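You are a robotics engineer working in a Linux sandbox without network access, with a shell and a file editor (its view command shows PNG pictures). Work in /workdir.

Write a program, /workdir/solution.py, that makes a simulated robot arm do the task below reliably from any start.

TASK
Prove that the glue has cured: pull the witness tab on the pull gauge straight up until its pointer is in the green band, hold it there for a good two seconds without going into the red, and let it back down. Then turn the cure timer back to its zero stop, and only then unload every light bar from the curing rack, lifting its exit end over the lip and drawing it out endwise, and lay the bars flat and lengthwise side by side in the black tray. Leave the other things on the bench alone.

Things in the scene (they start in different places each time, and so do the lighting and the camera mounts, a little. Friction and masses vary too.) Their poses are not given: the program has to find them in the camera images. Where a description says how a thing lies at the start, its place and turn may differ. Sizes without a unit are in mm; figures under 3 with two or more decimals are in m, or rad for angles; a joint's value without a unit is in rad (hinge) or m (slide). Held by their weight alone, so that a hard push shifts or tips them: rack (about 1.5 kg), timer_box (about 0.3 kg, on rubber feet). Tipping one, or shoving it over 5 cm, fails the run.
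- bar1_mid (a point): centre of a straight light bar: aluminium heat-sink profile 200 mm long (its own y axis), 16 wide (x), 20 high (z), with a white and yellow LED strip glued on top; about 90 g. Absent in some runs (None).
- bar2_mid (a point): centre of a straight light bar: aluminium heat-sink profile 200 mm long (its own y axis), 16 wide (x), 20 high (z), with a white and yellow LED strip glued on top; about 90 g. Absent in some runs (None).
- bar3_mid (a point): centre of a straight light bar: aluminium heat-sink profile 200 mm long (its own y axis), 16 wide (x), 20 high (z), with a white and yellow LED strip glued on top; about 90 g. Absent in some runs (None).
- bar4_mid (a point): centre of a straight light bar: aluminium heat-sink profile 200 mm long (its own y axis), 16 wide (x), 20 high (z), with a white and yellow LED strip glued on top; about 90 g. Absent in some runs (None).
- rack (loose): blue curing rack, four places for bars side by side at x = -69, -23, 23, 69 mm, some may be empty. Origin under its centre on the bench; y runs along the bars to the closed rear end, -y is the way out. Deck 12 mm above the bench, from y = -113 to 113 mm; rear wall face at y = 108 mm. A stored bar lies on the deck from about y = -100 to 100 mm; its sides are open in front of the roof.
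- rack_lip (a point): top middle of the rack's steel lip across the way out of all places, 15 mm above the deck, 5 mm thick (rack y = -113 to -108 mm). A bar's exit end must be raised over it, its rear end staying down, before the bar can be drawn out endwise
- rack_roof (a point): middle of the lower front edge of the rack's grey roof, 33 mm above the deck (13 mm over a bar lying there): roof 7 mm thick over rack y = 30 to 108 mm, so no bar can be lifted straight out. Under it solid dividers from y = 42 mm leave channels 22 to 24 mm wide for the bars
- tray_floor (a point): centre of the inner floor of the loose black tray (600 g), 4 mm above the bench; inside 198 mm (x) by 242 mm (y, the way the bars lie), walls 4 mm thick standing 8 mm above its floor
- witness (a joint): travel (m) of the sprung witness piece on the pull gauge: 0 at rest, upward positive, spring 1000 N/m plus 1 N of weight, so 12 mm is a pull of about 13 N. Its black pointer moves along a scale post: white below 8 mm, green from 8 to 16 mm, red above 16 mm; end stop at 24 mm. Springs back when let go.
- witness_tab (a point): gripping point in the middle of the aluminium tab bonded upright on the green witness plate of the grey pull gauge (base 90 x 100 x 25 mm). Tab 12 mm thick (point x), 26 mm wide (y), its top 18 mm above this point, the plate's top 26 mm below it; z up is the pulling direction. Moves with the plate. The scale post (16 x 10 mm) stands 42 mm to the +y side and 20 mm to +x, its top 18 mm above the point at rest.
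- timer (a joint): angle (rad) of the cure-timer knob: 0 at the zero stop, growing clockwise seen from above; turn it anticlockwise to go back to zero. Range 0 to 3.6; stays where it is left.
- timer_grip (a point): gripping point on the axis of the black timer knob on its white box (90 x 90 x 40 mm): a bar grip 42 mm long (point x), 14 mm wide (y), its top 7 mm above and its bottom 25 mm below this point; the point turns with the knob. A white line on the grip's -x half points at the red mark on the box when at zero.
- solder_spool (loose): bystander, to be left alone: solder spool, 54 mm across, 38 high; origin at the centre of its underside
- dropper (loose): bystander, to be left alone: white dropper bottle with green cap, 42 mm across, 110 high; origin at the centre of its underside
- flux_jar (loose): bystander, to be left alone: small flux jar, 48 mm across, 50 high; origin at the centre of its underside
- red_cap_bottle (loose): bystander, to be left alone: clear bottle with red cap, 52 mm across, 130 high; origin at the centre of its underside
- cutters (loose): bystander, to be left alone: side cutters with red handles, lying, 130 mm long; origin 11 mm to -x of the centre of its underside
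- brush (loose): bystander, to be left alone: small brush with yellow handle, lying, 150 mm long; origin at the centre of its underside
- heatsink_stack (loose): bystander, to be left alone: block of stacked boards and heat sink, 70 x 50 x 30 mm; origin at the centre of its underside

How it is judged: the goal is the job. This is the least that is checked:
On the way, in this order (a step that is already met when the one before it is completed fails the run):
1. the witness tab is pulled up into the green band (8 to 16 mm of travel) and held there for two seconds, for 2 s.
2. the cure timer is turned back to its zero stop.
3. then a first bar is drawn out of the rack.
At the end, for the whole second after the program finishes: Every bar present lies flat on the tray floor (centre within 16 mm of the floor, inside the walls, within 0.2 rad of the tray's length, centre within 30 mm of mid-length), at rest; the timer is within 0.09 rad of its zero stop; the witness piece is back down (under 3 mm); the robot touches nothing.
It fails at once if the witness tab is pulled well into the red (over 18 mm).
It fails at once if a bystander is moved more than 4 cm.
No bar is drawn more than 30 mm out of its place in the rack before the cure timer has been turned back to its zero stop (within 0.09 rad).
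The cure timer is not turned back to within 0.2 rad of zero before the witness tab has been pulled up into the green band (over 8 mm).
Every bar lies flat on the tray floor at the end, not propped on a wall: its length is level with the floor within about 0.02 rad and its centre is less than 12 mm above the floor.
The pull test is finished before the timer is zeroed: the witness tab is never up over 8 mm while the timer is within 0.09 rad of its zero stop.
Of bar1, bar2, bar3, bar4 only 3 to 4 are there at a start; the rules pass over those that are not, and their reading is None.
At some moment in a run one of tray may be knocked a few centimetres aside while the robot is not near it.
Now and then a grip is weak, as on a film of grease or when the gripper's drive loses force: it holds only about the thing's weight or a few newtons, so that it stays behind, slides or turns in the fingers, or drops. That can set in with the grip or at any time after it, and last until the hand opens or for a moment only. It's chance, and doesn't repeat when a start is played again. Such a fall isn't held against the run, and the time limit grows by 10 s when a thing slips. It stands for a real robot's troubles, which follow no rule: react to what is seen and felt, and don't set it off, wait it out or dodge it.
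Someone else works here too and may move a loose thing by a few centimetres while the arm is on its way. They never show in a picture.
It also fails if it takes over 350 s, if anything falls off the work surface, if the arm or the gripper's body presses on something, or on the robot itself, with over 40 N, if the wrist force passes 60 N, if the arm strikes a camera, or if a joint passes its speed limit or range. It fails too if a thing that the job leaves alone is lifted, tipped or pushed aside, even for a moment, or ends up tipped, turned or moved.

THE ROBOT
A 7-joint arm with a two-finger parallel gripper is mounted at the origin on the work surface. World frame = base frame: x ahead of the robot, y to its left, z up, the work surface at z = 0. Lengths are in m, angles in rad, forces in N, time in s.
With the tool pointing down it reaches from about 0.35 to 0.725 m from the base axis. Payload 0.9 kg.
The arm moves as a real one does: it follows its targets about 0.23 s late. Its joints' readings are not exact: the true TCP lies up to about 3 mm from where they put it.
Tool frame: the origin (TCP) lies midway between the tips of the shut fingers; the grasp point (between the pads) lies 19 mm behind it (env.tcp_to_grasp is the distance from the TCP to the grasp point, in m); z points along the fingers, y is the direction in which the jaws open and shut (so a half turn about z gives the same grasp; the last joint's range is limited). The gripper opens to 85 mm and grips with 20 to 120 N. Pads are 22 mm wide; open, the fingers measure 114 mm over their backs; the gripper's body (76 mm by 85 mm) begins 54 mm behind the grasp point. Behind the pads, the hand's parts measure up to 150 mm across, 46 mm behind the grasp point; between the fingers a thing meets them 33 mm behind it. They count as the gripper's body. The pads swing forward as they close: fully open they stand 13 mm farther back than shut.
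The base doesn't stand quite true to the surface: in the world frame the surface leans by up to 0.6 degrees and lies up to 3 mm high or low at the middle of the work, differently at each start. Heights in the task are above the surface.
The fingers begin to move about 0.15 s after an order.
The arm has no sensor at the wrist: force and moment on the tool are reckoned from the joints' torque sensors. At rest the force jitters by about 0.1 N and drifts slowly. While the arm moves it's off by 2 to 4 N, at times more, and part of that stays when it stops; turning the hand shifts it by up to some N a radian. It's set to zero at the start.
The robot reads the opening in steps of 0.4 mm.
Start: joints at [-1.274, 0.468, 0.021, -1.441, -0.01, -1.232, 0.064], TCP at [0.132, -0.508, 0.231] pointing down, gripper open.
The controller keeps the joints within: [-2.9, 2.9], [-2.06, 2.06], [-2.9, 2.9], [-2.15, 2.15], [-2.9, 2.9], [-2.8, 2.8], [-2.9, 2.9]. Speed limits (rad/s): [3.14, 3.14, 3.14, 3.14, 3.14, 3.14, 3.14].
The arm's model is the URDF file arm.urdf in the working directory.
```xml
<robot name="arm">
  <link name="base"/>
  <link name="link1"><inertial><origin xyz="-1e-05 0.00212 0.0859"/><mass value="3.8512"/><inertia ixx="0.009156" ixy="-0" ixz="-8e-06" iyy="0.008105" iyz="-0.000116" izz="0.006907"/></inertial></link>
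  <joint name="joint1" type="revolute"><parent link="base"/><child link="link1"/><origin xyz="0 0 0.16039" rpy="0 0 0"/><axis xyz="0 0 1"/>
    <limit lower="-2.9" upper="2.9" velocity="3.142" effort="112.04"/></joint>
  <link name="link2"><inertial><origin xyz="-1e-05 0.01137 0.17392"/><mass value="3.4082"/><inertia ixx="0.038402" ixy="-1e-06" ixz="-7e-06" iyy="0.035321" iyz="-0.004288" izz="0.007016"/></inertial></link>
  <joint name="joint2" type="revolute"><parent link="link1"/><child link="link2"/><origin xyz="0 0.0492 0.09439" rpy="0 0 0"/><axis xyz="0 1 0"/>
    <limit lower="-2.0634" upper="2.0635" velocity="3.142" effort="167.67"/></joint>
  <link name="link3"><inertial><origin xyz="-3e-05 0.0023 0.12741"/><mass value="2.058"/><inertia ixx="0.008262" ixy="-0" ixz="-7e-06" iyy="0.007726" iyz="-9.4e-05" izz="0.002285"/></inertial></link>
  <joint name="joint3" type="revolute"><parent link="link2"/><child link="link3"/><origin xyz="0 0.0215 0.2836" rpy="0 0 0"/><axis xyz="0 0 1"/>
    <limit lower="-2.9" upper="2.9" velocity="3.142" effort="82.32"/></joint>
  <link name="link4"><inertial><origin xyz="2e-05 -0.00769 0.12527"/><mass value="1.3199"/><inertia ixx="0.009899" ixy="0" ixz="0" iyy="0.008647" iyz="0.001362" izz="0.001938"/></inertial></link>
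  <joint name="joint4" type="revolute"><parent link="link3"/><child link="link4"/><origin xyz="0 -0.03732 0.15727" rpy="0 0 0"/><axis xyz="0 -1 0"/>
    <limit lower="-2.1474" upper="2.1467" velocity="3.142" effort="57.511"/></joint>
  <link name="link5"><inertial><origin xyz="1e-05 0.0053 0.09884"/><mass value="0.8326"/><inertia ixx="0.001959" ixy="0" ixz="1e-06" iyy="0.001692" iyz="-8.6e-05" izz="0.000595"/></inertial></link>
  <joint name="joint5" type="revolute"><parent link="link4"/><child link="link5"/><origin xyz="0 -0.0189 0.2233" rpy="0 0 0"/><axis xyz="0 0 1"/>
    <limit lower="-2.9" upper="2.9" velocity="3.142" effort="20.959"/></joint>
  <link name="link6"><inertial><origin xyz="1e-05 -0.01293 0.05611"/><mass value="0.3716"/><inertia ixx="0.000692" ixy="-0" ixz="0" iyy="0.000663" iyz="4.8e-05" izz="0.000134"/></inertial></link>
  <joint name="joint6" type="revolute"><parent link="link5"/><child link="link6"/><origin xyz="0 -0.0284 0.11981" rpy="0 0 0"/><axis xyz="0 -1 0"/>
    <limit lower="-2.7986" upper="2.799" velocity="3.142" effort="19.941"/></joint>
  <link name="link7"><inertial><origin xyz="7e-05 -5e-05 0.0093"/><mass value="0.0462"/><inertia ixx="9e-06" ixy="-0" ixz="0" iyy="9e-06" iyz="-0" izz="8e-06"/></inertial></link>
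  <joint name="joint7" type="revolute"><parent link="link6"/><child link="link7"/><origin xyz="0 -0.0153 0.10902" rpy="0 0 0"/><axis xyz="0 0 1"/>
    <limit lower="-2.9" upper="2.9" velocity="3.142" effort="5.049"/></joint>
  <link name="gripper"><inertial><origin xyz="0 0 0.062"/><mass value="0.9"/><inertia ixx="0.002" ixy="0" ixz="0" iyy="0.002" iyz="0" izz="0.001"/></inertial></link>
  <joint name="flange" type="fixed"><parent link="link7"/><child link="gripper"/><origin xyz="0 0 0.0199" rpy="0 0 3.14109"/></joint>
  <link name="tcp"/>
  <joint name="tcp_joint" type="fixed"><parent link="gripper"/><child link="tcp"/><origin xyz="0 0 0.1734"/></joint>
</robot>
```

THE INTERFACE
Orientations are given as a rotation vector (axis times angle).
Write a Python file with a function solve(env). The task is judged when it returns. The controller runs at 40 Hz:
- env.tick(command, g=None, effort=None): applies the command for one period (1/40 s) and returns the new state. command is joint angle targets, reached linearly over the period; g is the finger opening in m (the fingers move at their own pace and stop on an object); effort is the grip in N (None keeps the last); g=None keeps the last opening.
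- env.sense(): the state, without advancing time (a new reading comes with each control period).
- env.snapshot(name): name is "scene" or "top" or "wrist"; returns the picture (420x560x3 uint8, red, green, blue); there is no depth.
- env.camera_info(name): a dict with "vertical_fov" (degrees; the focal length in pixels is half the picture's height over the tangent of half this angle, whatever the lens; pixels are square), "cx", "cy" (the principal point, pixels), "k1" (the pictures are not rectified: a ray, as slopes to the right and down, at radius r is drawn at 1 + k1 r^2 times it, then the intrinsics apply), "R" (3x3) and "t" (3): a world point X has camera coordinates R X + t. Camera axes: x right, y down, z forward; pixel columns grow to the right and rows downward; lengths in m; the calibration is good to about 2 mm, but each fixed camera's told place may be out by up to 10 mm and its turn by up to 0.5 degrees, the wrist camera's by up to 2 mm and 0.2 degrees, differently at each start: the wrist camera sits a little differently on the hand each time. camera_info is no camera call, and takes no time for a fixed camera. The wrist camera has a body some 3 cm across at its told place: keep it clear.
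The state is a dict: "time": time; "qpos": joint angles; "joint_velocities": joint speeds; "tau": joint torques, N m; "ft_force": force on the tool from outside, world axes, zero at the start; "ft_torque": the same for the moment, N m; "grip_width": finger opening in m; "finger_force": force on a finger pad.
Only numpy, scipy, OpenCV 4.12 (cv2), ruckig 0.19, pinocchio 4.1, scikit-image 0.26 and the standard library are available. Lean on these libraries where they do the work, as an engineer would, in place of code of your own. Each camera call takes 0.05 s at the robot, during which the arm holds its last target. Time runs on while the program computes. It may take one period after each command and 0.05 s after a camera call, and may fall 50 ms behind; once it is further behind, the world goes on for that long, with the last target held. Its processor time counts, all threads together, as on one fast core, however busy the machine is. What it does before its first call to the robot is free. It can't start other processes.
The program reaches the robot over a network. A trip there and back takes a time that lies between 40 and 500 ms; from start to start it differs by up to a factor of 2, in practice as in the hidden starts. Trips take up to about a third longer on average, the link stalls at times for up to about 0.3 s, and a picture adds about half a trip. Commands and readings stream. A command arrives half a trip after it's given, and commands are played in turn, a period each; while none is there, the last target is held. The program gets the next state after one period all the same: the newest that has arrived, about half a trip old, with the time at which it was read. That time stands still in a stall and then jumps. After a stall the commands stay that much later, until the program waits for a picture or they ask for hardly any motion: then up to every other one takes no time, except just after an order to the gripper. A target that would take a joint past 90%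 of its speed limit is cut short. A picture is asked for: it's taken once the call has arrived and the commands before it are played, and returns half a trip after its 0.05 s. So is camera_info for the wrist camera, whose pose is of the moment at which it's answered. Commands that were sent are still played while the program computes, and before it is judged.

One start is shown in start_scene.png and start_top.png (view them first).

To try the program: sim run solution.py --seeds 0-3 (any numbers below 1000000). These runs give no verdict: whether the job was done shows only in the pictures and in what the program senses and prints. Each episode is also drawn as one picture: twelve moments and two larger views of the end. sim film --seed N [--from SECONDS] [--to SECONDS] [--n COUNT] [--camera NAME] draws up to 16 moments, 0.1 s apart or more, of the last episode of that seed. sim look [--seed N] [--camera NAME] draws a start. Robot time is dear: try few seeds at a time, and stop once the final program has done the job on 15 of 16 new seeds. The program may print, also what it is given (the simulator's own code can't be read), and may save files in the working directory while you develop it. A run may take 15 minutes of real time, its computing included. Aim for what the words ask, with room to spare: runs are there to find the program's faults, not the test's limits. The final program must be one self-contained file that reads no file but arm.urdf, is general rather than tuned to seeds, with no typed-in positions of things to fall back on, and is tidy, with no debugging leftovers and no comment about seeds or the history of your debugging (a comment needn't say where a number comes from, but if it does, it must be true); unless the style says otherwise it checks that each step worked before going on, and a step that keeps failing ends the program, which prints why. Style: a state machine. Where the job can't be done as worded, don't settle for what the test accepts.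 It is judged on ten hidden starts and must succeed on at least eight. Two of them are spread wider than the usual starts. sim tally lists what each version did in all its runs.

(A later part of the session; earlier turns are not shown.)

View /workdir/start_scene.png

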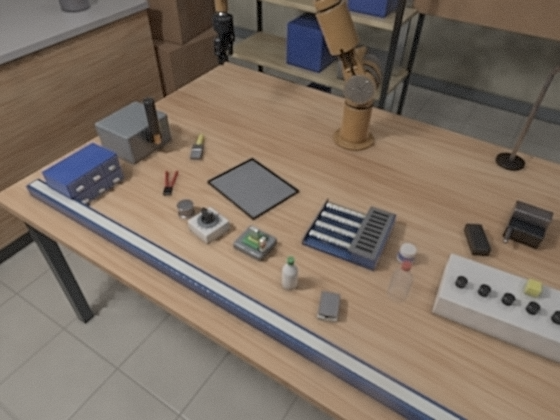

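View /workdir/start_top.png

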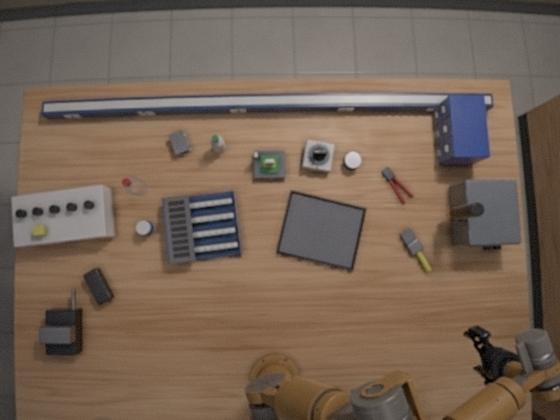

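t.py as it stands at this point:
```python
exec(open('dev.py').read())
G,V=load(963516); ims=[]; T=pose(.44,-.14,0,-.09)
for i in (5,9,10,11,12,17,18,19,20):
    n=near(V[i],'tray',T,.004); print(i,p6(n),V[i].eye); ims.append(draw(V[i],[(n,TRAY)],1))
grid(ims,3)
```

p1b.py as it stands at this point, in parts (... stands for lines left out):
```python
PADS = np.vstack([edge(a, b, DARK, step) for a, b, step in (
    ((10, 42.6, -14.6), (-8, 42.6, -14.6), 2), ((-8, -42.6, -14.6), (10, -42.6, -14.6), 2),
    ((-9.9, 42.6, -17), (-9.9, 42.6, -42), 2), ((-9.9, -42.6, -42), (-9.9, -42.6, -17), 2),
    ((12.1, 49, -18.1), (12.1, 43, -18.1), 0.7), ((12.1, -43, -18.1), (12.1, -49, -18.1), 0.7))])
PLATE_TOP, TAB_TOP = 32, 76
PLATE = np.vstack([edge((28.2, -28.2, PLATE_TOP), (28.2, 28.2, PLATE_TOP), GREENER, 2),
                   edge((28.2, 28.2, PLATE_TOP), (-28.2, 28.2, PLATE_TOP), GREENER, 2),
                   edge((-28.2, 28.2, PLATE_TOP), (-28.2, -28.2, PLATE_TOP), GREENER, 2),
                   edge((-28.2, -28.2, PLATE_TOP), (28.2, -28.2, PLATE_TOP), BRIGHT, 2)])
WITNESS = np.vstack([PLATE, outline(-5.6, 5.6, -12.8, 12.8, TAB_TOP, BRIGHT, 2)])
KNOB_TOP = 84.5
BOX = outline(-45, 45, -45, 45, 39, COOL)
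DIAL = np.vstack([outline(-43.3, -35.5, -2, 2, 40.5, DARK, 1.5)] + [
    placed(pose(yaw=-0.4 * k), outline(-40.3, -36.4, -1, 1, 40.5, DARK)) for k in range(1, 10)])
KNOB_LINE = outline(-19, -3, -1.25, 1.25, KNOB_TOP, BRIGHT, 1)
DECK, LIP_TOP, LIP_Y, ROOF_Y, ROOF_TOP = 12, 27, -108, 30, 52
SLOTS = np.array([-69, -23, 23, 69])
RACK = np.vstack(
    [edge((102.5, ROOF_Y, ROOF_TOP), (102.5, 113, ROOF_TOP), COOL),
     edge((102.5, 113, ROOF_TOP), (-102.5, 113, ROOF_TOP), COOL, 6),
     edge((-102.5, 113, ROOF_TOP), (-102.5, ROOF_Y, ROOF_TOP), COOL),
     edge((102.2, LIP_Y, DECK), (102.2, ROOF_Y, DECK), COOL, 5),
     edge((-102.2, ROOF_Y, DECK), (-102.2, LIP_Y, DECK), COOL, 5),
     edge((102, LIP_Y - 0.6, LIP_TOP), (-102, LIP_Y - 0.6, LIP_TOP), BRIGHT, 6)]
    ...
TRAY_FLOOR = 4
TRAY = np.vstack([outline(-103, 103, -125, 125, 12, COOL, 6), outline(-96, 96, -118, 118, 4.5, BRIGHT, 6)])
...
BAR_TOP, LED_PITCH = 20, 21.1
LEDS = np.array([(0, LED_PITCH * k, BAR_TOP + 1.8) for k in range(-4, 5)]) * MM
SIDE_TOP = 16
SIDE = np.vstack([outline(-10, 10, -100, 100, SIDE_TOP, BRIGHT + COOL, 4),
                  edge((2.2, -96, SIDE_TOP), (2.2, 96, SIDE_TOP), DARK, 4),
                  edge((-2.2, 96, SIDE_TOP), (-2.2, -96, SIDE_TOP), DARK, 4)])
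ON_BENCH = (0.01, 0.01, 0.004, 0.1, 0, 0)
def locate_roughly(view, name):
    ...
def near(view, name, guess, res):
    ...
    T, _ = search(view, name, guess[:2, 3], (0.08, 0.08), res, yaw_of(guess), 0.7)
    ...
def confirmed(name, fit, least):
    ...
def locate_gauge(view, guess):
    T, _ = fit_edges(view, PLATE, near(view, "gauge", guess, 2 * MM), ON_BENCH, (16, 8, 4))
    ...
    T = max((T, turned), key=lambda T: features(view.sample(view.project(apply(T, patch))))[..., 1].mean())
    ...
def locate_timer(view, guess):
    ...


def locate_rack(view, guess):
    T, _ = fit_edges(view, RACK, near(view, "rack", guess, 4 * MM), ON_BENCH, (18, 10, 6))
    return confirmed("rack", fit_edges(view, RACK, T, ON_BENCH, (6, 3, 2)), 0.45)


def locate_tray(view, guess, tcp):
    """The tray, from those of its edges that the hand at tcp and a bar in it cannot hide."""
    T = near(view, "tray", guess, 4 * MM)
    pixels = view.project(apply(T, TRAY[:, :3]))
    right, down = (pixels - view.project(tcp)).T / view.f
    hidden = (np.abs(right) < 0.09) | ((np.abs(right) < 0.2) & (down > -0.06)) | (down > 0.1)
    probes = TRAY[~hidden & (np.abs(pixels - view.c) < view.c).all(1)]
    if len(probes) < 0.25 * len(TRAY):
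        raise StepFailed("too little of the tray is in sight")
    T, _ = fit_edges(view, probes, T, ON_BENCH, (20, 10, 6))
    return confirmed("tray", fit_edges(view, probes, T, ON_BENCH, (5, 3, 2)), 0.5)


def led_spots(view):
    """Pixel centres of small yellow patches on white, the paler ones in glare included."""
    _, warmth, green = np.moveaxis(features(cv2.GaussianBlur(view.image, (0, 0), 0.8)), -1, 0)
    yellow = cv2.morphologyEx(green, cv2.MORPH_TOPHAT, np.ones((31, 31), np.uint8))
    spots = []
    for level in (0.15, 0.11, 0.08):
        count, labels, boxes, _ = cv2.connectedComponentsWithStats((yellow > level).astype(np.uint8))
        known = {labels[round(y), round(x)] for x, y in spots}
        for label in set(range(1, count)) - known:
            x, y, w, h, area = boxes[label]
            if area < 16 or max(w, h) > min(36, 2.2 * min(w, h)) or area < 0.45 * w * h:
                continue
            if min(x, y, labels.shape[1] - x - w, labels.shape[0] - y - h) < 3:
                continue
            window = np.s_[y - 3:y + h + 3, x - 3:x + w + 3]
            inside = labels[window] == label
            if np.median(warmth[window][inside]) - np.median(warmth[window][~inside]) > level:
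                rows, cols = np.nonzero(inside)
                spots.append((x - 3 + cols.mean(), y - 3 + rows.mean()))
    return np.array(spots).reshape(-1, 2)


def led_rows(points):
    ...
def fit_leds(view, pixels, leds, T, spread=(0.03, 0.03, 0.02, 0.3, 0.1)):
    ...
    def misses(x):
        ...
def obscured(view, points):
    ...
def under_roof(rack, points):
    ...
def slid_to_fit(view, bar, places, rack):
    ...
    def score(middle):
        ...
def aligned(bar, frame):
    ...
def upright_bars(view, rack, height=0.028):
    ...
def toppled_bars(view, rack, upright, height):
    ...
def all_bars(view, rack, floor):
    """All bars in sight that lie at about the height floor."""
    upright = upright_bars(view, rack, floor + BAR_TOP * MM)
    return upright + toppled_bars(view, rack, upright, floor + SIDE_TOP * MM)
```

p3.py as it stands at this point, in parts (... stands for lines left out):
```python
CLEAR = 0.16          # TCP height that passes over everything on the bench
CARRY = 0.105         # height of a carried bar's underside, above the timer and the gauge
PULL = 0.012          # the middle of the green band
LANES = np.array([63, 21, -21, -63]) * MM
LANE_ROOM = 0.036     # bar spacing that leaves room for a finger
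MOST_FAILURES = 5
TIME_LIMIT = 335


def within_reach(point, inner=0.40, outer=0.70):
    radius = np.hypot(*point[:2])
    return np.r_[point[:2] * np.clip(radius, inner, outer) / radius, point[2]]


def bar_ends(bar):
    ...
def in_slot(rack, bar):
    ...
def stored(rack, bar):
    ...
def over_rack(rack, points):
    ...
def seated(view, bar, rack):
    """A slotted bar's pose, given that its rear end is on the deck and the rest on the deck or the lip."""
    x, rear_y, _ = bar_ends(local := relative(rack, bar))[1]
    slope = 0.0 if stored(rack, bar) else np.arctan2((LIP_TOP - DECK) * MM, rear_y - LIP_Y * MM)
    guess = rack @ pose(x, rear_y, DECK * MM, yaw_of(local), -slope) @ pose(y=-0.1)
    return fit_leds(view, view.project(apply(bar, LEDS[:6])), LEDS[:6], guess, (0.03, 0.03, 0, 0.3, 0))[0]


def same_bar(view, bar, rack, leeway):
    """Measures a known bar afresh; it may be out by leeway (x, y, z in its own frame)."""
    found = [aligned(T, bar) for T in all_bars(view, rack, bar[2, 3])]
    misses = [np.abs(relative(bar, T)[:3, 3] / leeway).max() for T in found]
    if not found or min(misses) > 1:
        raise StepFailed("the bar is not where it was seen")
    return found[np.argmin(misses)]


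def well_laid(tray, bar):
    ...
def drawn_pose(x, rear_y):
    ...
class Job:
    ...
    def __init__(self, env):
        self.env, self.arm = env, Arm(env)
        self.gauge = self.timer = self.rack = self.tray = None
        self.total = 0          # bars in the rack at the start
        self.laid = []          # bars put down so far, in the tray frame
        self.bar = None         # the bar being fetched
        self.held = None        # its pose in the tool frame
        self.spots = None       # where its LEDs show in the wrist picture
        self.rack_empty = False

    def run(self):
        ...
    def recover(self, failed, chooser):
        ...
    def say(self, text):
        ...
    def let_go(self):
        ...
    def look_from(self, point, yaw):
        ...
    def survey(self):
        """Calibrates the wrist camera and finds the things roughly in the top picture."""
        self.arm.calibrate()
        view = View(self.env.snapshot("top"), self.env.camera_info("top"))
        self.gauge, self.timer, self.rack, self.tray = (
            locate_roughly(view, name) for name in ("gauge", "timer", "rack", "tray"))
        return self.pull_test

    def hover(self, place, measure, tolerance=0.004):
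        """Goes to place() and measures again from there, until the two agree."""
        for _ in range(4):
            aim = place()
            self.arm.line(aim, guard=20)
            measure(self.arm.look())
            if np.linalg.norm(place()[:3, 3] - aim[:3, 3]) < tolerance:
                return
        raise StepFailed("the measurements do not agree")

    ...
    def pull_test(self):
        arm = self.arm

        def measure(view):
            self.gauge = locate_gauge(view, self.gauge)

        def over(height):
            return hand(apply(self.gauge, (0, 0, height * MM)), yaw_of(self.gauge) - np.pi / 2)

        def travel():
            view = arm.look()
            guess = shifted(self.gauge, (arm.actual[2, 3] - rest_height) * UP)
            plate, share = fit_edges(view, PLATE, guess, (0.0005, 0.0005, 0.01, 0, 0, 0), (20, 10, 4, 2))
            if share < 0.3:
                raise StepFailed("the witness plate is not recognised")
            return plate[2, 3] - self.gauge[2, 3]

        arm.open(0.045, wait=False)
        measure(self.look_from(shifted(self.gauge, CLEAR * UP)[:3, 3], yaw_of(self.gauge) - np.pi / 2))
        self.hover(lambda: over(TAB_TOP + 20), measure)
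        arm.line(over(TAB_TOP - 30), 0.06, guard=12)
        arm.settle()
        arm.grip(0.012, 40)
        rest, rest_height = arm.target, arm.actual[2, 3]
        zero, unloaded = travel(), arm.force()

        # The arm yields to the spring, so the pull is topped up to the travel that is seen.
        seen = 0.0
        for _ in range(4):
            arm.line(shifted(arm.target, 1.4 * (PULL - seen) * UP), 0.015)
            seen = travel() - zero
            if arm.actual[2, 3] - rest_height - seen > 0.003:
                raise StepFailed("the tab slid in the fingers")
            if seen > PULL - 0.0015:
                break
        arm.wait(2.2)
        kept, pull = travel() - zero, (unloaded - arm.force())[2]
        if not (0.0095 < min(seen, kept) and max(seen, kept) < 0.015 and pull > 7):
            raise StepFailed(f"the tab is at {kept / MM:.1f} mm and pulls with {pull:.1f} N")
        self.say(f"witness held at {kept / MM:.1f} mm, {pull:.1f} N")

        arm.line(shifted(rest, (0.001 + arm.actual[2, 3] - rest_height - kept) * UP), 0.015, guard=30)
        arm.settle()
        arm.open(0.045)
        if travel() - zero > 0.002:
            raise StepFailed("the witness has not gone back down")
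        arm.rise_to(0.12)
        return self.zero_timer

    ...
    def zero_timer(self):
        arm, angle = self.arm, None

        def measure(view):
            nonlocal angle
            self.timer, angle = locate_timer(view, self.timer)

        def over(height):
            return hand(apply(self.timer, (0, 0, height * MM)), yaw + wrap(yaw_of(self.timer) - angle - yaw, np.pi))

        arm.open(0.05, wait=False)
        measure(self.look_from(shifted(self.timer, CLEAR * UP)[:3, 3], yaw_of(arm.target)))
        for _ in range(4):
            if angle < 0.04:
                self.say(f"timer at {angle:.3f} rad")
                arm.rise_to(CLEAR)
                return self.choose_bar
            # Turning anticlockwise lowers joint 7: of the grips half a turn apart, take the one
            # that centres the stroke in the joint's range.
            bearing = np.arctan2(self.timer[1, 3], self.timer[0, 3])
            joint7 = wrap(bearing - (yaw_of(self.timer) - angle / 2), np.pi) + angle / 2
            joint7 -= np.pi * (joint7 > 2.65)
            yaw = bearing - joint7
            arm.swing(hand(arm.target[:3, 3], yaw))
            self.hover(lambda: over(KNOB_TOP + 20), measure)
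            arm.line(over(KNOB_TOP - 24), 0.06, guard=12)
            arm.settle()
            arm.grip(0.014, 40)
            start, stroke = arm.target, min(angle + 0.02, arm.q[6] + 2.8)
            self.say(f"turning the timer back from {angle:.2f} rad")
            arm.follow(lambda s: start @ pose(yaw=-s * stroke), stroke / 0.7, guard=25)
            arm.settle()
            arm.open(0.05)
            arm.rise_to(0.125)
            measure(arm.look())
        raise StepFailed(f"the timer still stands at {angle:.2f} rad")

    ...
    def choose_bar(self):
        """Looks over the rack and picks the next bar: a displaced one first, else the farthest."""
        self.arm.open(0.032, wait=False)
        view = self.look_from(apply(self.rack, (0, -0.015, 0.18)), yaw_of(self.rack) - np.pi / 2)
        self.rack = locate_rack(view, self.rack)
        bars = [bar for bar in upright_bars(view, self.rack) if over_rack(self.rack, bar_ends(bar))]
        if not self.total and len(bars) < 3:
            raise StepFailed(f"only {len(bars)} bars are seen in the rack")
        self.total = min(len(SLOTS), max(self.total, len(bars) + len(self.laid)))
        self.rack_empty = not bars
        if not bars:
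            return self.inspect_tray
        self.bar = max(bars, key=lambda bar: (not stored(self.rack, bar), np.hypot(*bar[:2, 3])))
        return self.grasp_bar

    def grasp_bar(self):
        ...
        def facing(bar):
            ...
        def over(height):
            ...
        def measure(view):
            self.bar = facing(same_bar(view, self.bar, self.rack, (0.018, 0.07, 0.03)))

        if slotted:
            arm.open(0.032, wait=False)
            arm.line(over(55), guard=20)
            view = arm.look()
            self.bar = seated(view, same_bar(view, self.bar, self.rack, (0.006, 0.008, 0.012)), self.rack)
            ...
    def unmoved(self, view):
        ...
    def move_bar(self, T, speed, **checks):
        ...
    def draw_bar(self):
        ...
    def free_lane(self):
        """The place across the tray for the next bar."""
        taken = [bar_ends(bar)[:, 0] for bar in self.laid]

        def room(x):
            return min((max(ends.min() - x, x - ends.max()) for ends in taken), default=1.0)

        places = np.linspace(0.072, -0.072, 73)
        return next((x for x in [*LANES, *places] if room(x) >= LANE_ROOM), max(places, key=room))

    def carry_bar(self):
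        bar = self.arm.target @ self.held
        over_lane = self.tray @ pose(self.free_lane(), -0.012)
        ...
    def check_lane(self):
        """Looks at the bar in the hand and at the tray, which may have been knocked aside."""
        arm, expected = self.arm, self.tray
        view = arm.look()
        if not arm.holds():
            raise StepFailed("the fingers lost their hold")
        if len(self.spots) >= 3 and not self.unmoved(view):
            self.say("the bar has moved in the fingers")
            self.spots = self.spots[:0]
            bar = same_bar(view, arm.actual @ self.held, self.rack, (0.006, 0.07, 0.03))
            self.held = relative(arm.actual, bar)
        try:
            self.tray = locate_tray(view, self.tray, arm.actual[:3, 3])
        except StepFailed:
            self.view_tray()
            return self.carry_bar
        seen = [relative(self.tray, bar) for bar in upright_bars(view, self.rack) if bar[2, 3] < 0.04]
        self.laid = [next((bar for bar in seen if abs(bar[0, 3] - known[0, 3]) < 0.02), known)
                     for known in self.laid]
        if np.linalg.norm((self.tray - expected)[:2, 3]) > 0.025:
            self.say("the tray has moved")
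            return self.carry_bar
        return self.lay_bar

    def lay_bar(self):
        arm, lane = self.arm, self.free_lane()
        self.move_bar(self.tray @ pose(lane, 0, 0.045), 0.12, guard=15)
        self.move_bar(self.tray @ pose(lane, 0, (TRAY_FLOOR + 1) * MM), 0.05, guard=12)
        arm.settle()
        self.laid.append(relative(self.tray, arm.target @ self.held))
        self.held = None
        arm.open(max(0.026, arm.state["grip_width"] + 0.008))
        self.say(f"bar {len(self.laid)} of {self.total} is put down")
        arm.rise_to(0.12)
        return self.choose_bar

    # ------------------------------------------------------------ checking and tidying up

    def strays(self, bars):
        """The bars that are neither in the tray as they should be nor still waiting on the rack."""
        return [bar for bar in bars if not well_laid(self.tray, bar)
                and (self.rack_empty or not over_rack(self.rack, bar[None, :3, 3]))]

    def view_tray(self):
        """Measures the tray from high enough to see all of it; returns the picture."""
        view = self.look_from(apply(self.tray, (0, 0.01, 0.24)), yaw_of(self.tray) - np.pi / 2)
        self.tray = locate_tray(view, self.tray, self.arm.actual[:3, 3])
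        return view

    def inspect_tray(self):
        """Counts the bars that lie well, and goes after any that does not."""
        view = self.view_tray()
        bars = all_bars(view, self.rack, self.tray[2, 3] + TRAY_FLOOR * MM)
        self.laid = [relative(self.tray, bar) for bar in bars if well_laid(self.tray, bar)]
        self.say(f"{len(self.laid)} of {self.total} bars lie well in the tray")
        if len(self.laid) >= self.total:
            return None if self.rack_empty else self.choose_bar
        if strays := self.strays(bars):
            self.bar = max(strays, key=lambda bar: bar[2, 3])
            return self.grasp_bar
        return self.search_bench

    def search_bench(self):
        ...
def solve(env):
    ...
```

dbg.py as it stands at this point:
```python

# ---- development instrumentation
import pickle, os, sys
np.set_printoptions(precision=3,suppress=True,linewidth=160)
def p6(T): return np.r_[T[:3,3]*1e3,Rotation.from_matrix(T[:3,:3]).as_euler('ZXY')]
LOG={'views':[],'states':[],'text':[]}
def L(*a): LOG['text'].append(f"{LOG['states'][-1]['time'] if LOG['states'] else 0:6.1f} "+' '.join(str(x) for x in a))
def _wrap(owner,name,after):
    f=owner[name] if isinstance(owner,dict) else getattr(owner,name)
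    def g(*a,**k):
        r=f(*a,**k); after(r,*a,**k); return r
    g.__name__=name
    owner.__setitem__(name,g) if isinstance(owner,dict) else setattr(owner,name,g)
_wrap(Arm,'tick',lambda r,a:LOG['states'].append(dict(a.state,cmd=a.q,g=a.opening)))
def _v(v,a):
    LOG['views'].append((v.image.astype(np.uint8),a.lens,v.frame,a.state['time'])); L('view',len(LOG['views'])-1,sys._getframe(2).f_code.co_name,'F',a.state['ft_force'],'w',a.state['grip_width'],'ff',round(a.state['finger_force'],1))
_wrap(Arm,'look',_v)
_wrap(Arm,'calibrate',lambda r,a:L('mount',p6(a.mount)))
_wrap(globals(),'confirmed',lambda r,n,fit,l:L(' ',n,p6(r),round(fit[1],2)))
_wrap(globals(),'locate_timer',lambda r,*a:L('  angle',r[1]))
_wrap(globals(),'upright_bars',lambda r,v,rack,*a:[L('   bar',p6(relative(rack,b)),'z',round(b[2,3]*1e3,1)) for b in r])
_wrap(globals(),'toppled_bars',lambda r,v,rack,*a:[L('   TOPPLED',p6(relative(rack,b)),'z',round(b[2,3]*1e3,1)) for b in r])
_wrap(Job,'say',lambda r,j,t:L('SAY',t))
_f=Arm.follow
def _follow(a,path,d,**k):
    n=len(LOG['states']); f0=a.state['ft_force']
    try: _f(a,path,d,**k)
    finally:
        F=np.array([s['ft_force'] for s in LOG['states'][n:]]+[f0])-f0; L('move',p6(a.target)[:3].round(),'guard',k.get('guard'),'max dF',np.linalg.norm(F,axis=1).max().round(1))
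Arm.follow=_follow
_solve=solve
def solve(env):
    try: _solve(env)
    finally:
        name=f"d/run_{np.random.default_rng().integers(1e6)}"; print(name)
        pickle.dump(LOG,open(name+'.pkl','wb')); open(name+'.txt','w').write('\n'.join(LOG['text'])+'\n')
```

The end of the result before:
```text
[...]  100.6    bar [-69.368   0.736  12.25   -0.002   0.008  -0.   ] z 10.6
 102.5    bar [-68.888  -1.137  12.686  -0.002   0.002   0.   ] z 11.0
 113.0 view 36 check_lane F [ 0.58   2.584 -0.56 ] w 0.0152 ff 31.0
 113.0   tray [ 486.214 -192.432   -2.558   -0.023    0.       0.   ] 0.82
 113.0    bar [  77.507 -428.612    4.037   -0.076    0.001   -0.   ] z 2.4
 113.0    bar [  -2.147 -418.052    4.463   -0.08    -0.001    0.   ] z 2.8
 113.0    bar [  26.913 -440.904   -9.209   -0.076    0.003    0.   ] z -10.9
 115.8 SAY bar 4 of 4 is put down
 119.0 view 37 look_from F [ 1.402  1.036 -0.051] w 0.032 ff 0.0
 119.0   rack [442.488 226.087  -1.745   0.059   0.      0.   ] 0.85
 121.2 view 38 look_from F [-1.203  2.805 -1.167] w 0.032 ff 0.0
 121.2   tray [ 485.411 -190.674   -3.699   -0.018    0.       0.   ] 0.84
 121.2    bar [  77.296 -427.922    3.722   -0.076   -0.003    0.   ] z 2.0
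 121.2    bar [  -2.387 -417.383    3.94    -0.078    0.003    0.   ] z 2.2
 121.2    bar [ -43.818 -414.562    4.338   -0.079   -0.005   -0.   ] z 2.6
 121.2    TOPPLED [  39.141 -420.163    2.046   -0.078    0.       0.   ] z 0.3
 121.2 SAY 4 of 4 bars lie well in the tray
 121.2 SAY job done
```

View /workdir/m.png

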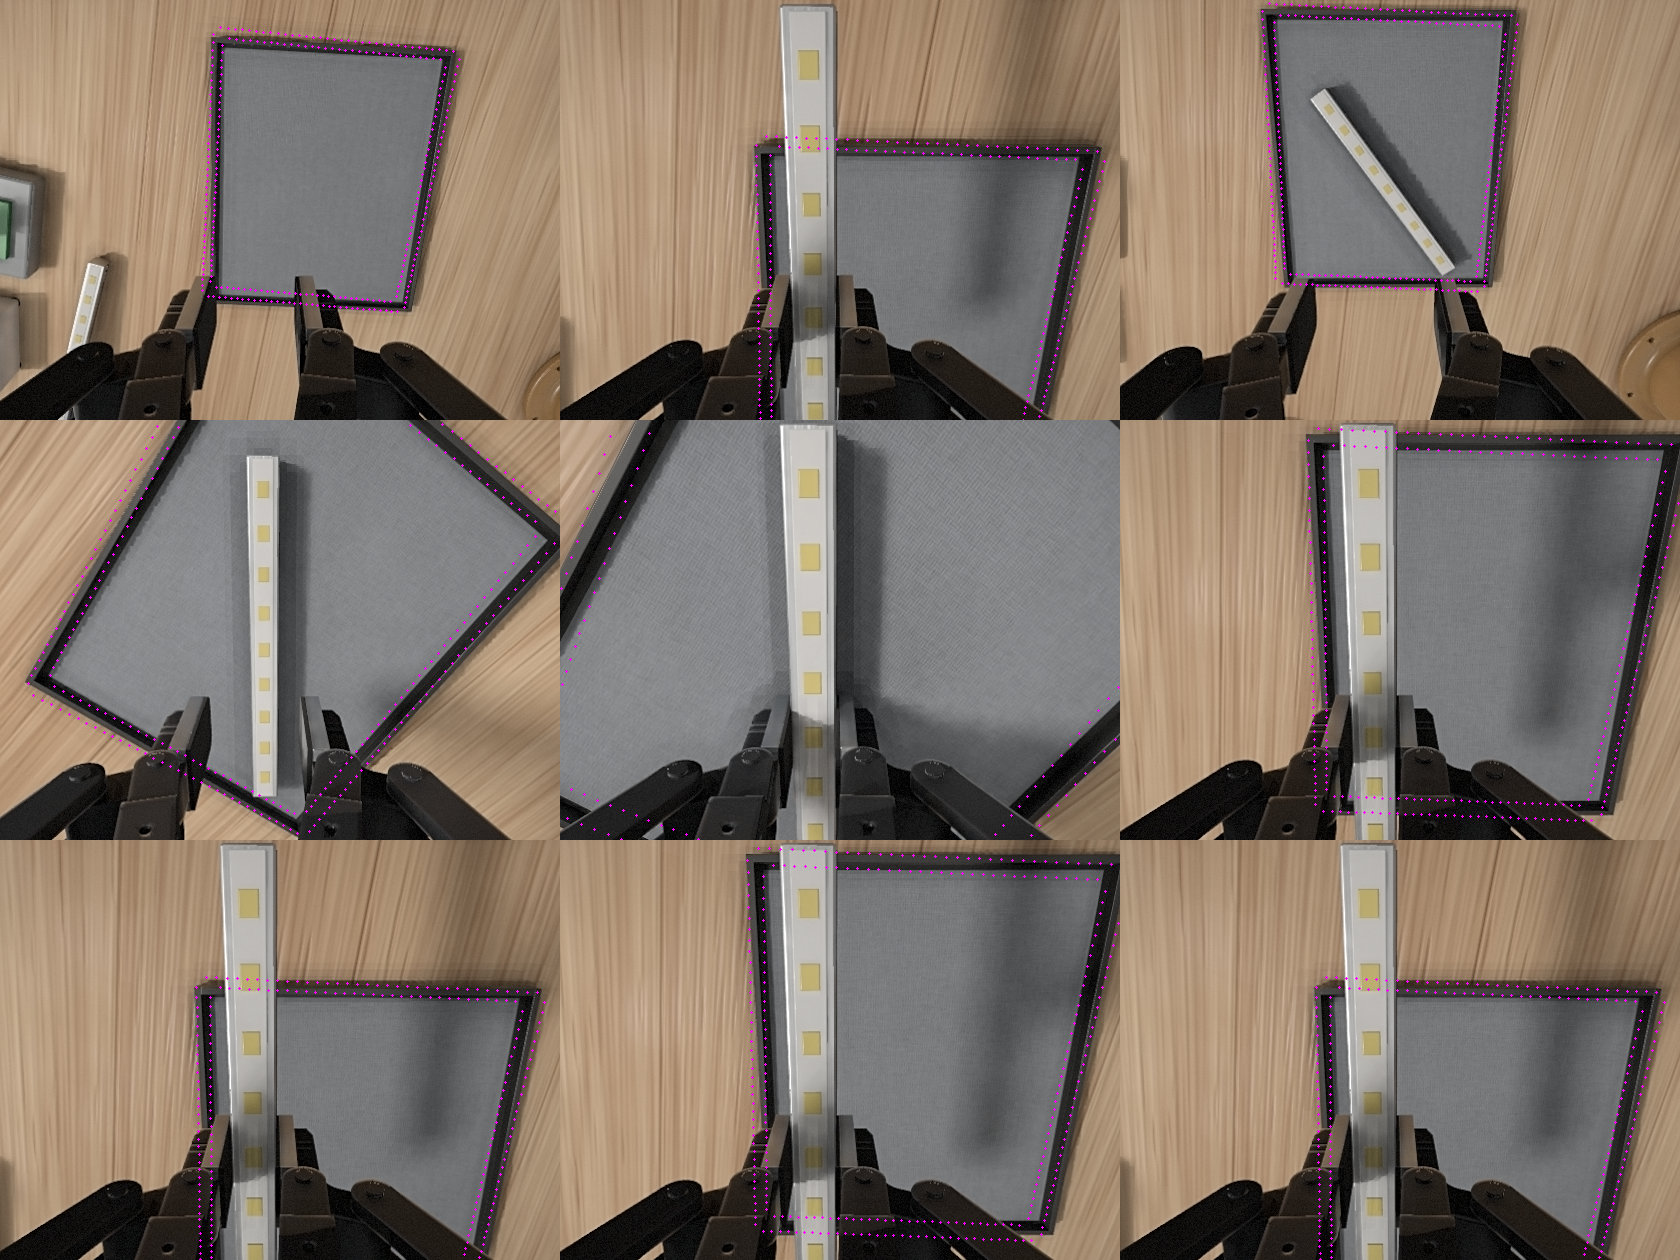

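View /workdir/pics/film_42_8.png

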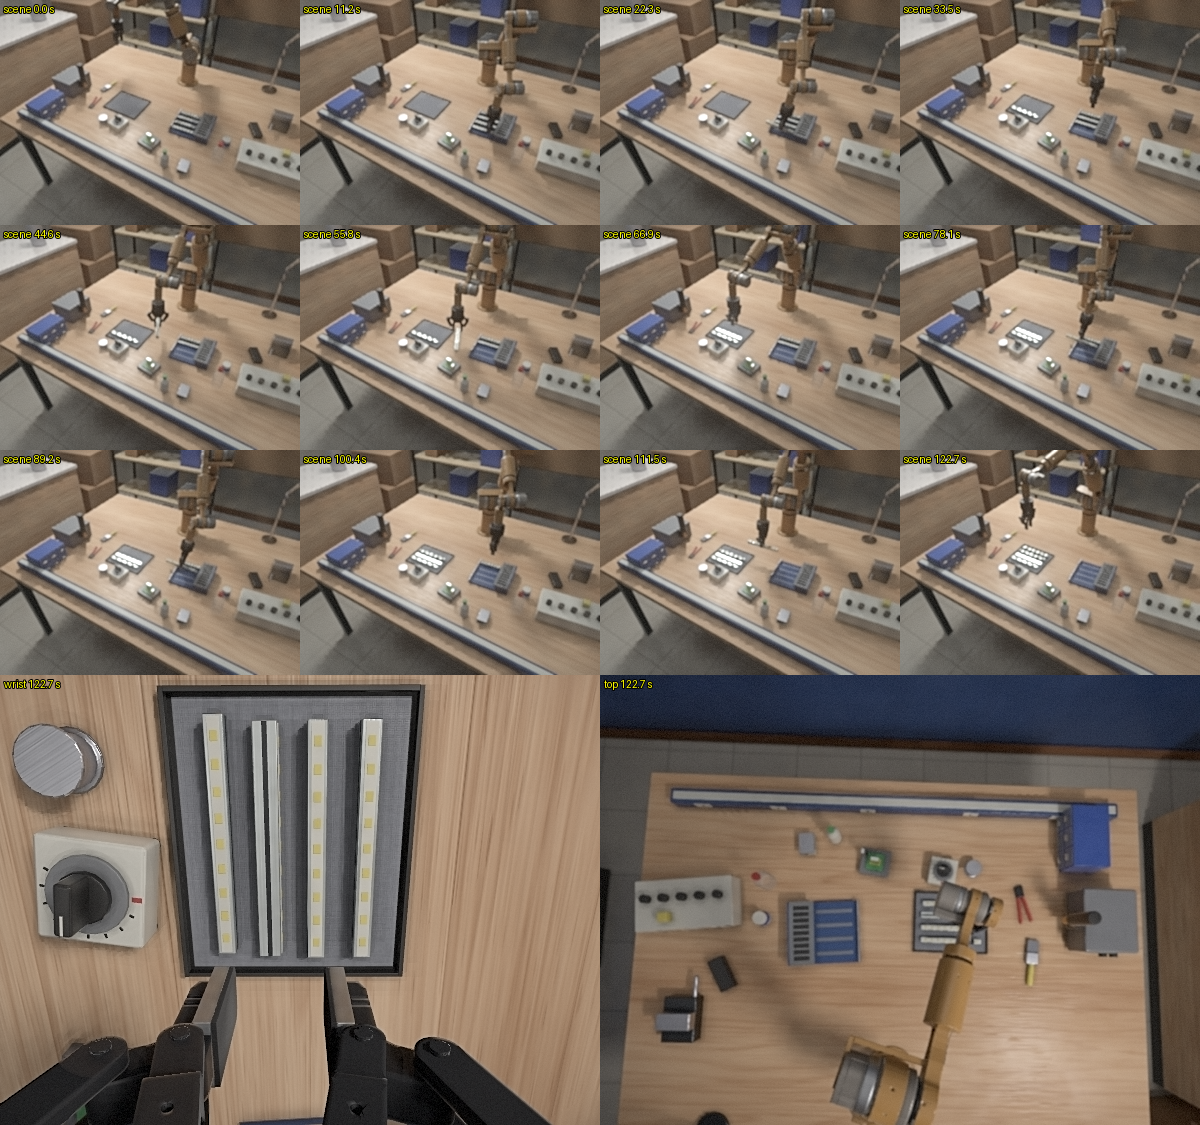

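```bash
cd /workdir; grep -E 'view [23] ' d/run_515926.txt; python - <<'E'
s=open('p1b.py').read()
a=s.index('def locate_tray'); b=s.index('def led_spots')
s=s[:a]+'''def in_sight(view, points, tcp):
    """Which points are in a wrist picture, clear of the hand at tcp and of a bar in it."""
    pixels = view.project(points)
    right, down = np.moveaxis(pixels - view.project(tcp), -1, 0) / view.f
    hidden = (np.abs(right) < 0.09) | ((np.abs(right) < 0.2) & (down > -0.06)) | (down > 0.1)
    return ~hidden & (np.abs(pixels - view.c) < view.c - 2).all(-1)


def tray_shaped_patch(view, guess, tcp, res=3 * MM):
    """The place near guess that has no wood showing inside the tray's outline and most around it."""
    steps = res * np.arange(-100, 101)
    points = apply(guess, np.dstack([*np.meshgrid(steps, steps), np.full((201, 201), 0.012)]))
    warmth = features(view.sample(view.project(points)))[..., 1]
    wood = np.where(in_sight(view, points, tcp), np.clip((warmth - 0.25) / 0.15, -1, 1), 0)
    wood = np.nan_to_num(wood).astype(np.float32)
    x, y = np.meshgrid(steps[40:-40], steps[40:-40])
    best = (guess, -np.inf)
    for yaw in np.arange(-0.6, 0.61, 0.04):
        beyond = np.maximum(np.abs(x * np.cos(yaw) + y * np.sin(yaw)) - 0.103,
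                            np.abs(y * np.cos(yaw) - x * np.sin(yaw)) - 0.125)
        template = np.select([beyond < 0, beyond < 0.012], [-1, 1], 0).astype(np.float32)
        _, score, _, (col, row) = cv2.minMaxLoc(cv2.matchTemplate(wood, template, cv2.TM_CCORR))
        if score > best[1]:
            best = guess @ pose(steps[col + 60], steps[row + 60], 0, yaw), score
    return best[0]


def locate_tray(view, guess, tcp):
    T = tray_shaped_patch(view, guess, tcp)
    probes = TRAY[in_sight(view, apply(T, TRAY[:, :3]), tcp)]
    end_walls = np.abs(probes[:, 3]) > 0.5
    if min(end_walls.sum(), (~end_walls).sum()) < 16:
        raise StepFailed("too little of the tray is in sight")
    T, _ = fit_edges(view, probes, T, ON_BENCH, (16, 9, 6))
    T, share = fit_edges(view, probes, T, ON_BENCH, (5, 3, 2))
    _, end_share = fit_edges(view, probes[end_walls], T, (0, MM, 0, 0, 0, 0), (3,))
    return confirmed("tray", (T, min(share, end_share + 0.2)), 0.5)


'''+s[b:]
s=s.replace("    upright = upright_bars(view, rack, floor + BAR_TOP * MM)\n","    # A toppled bar's LEDs, glimpsed from the side, make for an upright bar sunk in the floor.\n    upright = [bar for bar in upright_bars(view, rack, floor + BAR_TOP * MM) if bar[2, 3] > floor - 0.009]\n")
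open('p1b.py','w').write(s)

s=open('p3.py').read()
s=s.replace("inner=0.40","inner=0.35")
s=s.replace('''def same_bar(view, bar, rack, leeway):
    """Measures a known bar afresh; it may be out by leeway (x, y, z in its own frame)."""
    found = [aligned(T, bar) for T in all_bars(view, rack, bar[2, 3])]''','''def same_bar(bar, found, leeway):
    """Which of the bars found is a known one, out by up to leeway (x, y, z in its own frame)."""
    found = [aligned(T, bar) for T in found]''')
s=s.replace("self.bar = facing(same_bar(view, self.bar, self.rack, (0.018, 0.07, 0.03)))","self.bar = facing(same_bar(self.bar, all_bars(view, self.rack, self.bar[2, 3]), (0.018, 0.07, 0.03)))")
s=s.replace("self.bar = seated(view, same_bar(view, self.bar, self.rack, (0.006, 0.008, 0.012)), self.rack)","""bar = same_bar(self.bar, upright_bars(view, self.rack), (0.006, 0.008, 0.012))
            self.bar = seated(view, bar, self.rack)""")
s=s.replace("""            bar = same_bar(view, arm.actual @ self.held, self.rack, (0.006, 0.07, 0.03))
            self.held = relative(arm.actual, bar)""","""            bar = arm.actual @ self.held
            found = upright_bars(view, self.rack, bar[2, 3] + BAR_TOP * MM)
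            self.held = relative(arm.actual, same_bar(bar, found, (0.006, 0.07, 0.03)))""")
a=s.index('        try:\n            self.tray = locate_tray'); b=s.index('    def lay_bar')
s=s[:a]+'''        try:
            self.tray = locate_tray(view, self.tray, arm.actual[:3, 3])
        except StepFailed:
            self.view_tray()
            raise
        if np.linalg.norm((self.tray - expected)[:2, 3]) > 0.025:
            raise StepFailed("the tray has moved")
        seen = [relative(self.tray, bar) for bar in upright_bars(view, self.rack)]
        seen = [bar for bar in seen if abs(bar[2, 3] - TRAY_FLOOR * MM) < 0.005]
        self.laid = [next((bar for bar in seen if abs(bar[0, 3] - known[0, 3]) < 0.02), known)
                     for known in self.laid]
        return self.lay_bar

'''+s[b:]
a=s.index('    def view_tray'); b=s.index('    def inspect_tray')
s=s[:a]+s[b:]
s=s.replace("view = self.view_tray()","view = self.view_tray()")
s=s.replace('''    def hover(''','''    def overview(self, name, offset, locate):
        """Measures the named thing from the given place over it; returns the picture.
        Follows it if it has moved, and asks the top camera if it is not there."""
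        for _ in range(4):
            known = getattr(self, name)
            view = self.look_from(apply(known, offset), yaw_of(known) - np.pi / 2)
            try:
                setattr(self, name, locate(view, known))
            except StepFailed as why:
                self.say(f"{why}; asking the top camera")
                self.arm.swing(hand(ASIDE, -np.pi / 2))
                self.arm.settle()
                setattr(self, name, locate_roughly(self.top_view(), name))
                continue
            if np.linalg.norm((getattr(self, name) - known)[:2, 3]) < 0.02:
                return view
        raise StepFailed(f"the {name} cannot be pinned down")

    def view_tray(self):
        return self.overview("tray", (0, 0, 0.24),
                             lambda view, known: locate_tray(view, known, self.arm.actual[:3, 3]))

    def top_view(self):
        return View(self.env.snapshot("top"), self.env.camera_info("top"))

    def hover(''')
s=s.replace('''        view = View(self.env.snapshot("top"), self.env.camera_info("top"))
''','''        view = self.top_view()
''')
s=s.replace('''        view = self.look_from(apply(self.rack, (0, -0.015, 0.18)), yaw_of(self.rack) - np.pi / 2)
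        self.rack = locate_rack(view, self.rack)
''','''        view = self.overview("rack", (0, -0.015, 0.18), locate_rack)
''')
s=s.replace('''        measure(self.look_from(shifted(self.gauge, CLEAR * UP)[:3, 3], yaw_of(self.gauge) - np.pi / 2))
''','''        self.overview("gauge", (0, 0, CLEAR), locate_gauge)
''')
s=s.replace("self.arm.swing(hand(ASIDE, -np.pi / 2))","self.arm.swing(self.home)")
s=s.replace("        self.gauge = self.timer =","        self.home = self.arm.target      # the start pose, out of the top camera's way\n        self.gauge = self.timer =")
s=s.replace('''        measure(self.look_from(shifted(self.timer, CLEAR * UP)[:3, 3], yaw_of(arm.target)))
''','''        measure(self.overview("timer", (0, 0, CLEAR), lambda view, known: locate_timer(view, known)[0]))
''')
s=s.replace("view = self.look_from(apply(known, offset), yaw_of(known) - np.pi / 2)","view = self.look_from(apply(known, offset), wrap(yaw_of(known), np.pi) - np.pi / 2)")
s=s.replace('''        return next((x for x in [*LANES, *places]''','''        if np.hypot(*apply(self.tray, (LANES[-1], 0, 0))[:2]) > 0.34:      # else pack them away from the base
            places = np.r_[LANES, places]
        return next((x for x in places''')
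s=s.replace("max(places, key=room))","max(places, key=room))").replace("np.linspace(0.072, -0.072, 73)","np.linspace(0.07, -0.07, 141)")
open('p3.py','w').write(s)
s=open('dbg.py').read()
s=s.replace("""pickle.dump(LOG,open(name+'.pkl','wb')); open(name+'.txt','w').write('\\n'.join(LOG['text'])+'\\n')""","""open(name+'.txt','w').write('\\n'.join(LOG['text'])+'\\n'); LOG['views']=LOG['views'][:75]; pickle.dump(LOG,open(name+'.pkl','wb'))""")
open('dbg.py','w').write(s)
E
cat > t.py <<'E'
exec(open('dev.py').read())
def tcp(v): return apply(v.frame@np.linalg.inv(pose(.0821,.00656,-.1427,1.57,-.322)),(0,0,0))
rng=np.random.default_rng(0)
for run,T,ids in ((963516,pose(.358,-.186,0,.1),(5,8,9,10,13,14,15)),(586220,pose(.442,-.175,0,.078),(15,21,34,40,42)),(790703,pose(.41,-.16,0,.03),(5,13,19,27)),(515926,pose(.485,-.19,0,0),(9,15,18,30,36,38))):
    G,V=load(run)
    for i in ids:
        o=[]
        for k in range(3):
            t=time.time()
            try: o.append(p6(locate_tray(V[i],T@pose(*rng.uniform(-.09,.09,2),0,rng.uniform(-.3,.3)),tcp(V[i])))[:4])
            except StepFailed as e: o.append(e)
        print(run,i,*o,round(time.time()-t,2))
for r in (.28,.29,.3,.32,.34,.36,.38):
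  for z in (.008,.11,.24):
    try: print(r,z,arm.ik(hand([r*.9,-r*.436,z],-1.57),np.array([-.45,.5,0,-1.4,0,-1.2,1.1])))
    except StepFailed as e: print(r,z,e)
E
python t.py
```

```text
   9.7 view 2 grasp_bar F [-0.498  3.498  0.674] w 0.015600000000000001 ff 8.1
  11.6 view 3 draw_bar F [ 0.104  1.805 -2.179] w 0.015600000000000001 ff 8.0
963516 5 [ 356.706 -184.744   -3.545    0.128] [ 356.663 -184.738   -3.64     0.128] [ 356.384 -184.802   -4.354    0.127] 0.26
963516 8 [ 355.803 -186.078   -3.355    0.127] [ 355.797 -186.073   -3.357    0.127] [ 355.794 -186.077   -3.398    0.128] 0.25
963516 9 [ 356.011 -185.881   -3.729    0.127] [ 356.018 -185.865   -3.727    0.127] [ 356.009 -185.866   -3.74     0.127] 0.25
963516 10 [ 357.211 -185.048   -3.926    0.125] [ 357.211 -185.038   -3.916    0.125] [ 357.21  -185.056   -3.952    0.125] 0.24
963516 13 [ 355.965 -186.127   -3.453    0.126] [ 355.984 -186.134   -3.426    0.126] [ 355.983 -186.137   -3.361    0.126] 0.23
963516 14 [ 356.157 -185.801   -3.679    0.125] [ 356.157 -185.801   -3.681    0.125] [ 356.129 -185.798   -3.71     0.125] 0.24
963516 15 [ 355.956 -185.866   -3.355    0.127] [ 355.957 -185.861   -3.328    0.127] [ 355.942 -185.853   -3.401    0.127] 0.23
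586220 15 too little of the tray is in sight too little of the tray is in sight [ 440.954 -170.472   -0.448    0.079] 0.21
586220 21 [ 442.019 -175.657   -0.638    0.078] [ 442.017 -175.663   -0.643    0.078] [ 442.017 -175.664   -0.643    0.078] 0.24
586220 34 [ 442.368 -175.799   -0.247    0.078] [ 442.373 -175.8     -0.243    0.078] [ 442.369 -175.799   -0.246    0.078] 0.22
586220 40 [ 442.81  -175.951    0.463    0.077] [ 442.811 -175.95     0.484    0.077] [ 442.809 -175.941    0.498    0.077] 0.21
586220 42 [ 442.772 -174.781   -1.936    0.079] [ 442.773 -174.8     -1.92     0.079] [ 442.772 -174.731   -1.869    0.079] 0.25
790703 5 [ 426.41  -158.673   -7.74     0.029] [ 426.398 -158.665   -7.769    0.029] [ 426.401 -158.665   -7.762    0.029] 0.23
790703 13 [ 425.093 -159.994   -6.519    0.029] [ 425.113 -160.027   -6.525    0.029] [ 425.113 -160.03    -6.535    0.029] 0.24
790703 19 [ 400.604 -160.666   -8.099    0.029] [ 400.604 -160.668   -8.099    0.029] [ 400.596 -160.629   -8.128    0.029] 0.26
790703 27 [ 400.777 -160.961   -7.473    0.029] [ 400.778 -160.942   -7.468    0.029] [ 400.779 -160.944   -7.468    0.029] 0.24
515926 9 [ 469.148 -217.295   -1.16    -0.009] [ 469.159 -217.318   -1.156   -0.01 ] [ 469.159 -217.326   -1.155   -0.01 ] 0.24
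515926 15 [ 486.162 -190.133   -3.378   -0.018] [ 486.16  -190.161   -3.366   -0.018] [ 486.161 -190.161   -3.37    -0.018] 0.24
515926 18 [ 485.207 -190.948   -1.678   -0.018] [ 485.208 -190.963   -1.681   -0.018] [ 485.208 -190.948   -1.678   -0.018] 0.23
515926 30 [ 485.571 -191.495   -1.967   -0.019] [ 485.571 -191.493   -1.968   -0.019] [ 485.573 -191.511   -1.969   -0.019] 0.25
515926 36 [ 486.21  -192.435   -2.541   -0.022] [ 486.193 -192.452   -2.512   -0.022] [ 486.209 -192.435   -2.535   -0.022] 0.25
515926 38 [ 485.414 -190.664   -3.71    -0.018] [ 485.402 -190.64    -3.649   -0.018] [ 485.424 -190.71    -3.757   -0.019] 0.24
0.28 0.008 the place [ 0.252 -0.122  0.008] is out of reach
0.28 0.11 the place [ 0.252 -0.122  0.11 ] is out of reach
0.28 0.24 [-0.258 -0.053 -0.083 -2.084 -0.005 -1.11   1.232]
0.29 0.008 the place [ 0.261 -0.126  0.008] is out of reach
0.29 0.11 the place [ 0.261 -0.126  0.11 ] is out of reach
0.29 0.24 [-0.304 -0.035 -0.044 -2.068 -0.002 -1.109  1.223]
0.3 0.008 the place [ 0.27  -0.131  0.008] is out of reach
0.3 0.11 the place [ 0.27  -0.131  0.11 ] is out of reach
0.3 0.24 [-0.332 -0.016 -0.021 -2.05  -0.    -1.108  1.217]
0.32 0.008 [ 0.176  0.872 -0.853 -2.101  1.09  -0.708  0.143]
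0.32 0.11 [ 0.057  0.384 -0.516 -2.121  0.29  -0.703  0.92 ]
0.32 0.24 [-0.356  0.027 -0.004 -2.007  0.    -1.108  1.211]
0.34 0.008 [ 0.063  0.762 -0.644 -2.081  0.854 -0.582  0.373]
0.34 0.11 [-0.101  0.357 -0.326 -2.106  0.174 -0.703  1.029]
0.34 0.24 [-0.365  0.071 -0.001 -1.959  0.    -1.111  1.205]
0.36 0.008 [-0.067  0.686 -0.434 -2.074  0.586 -0.503  0.632]
0.36 0.11 [-0.252  0.346 -0.147 -2.09   0.076 -0.711  1.123]
0.36 0.24 [-0.37   0.115 -0.    -1.91   0.    -1.117  1.201]
0.38 0.008 [-0.208  0.635 -0.229 -2.075  0.307 -0.463  0.901]
0.38 0.11 [-0.348  0.356 -0.032 -2.058  0.017 -0.727  1.179]
0.38 0.24 [-0.374  0.158 -0.    -1.859  0.    -1.125  1.196]
```

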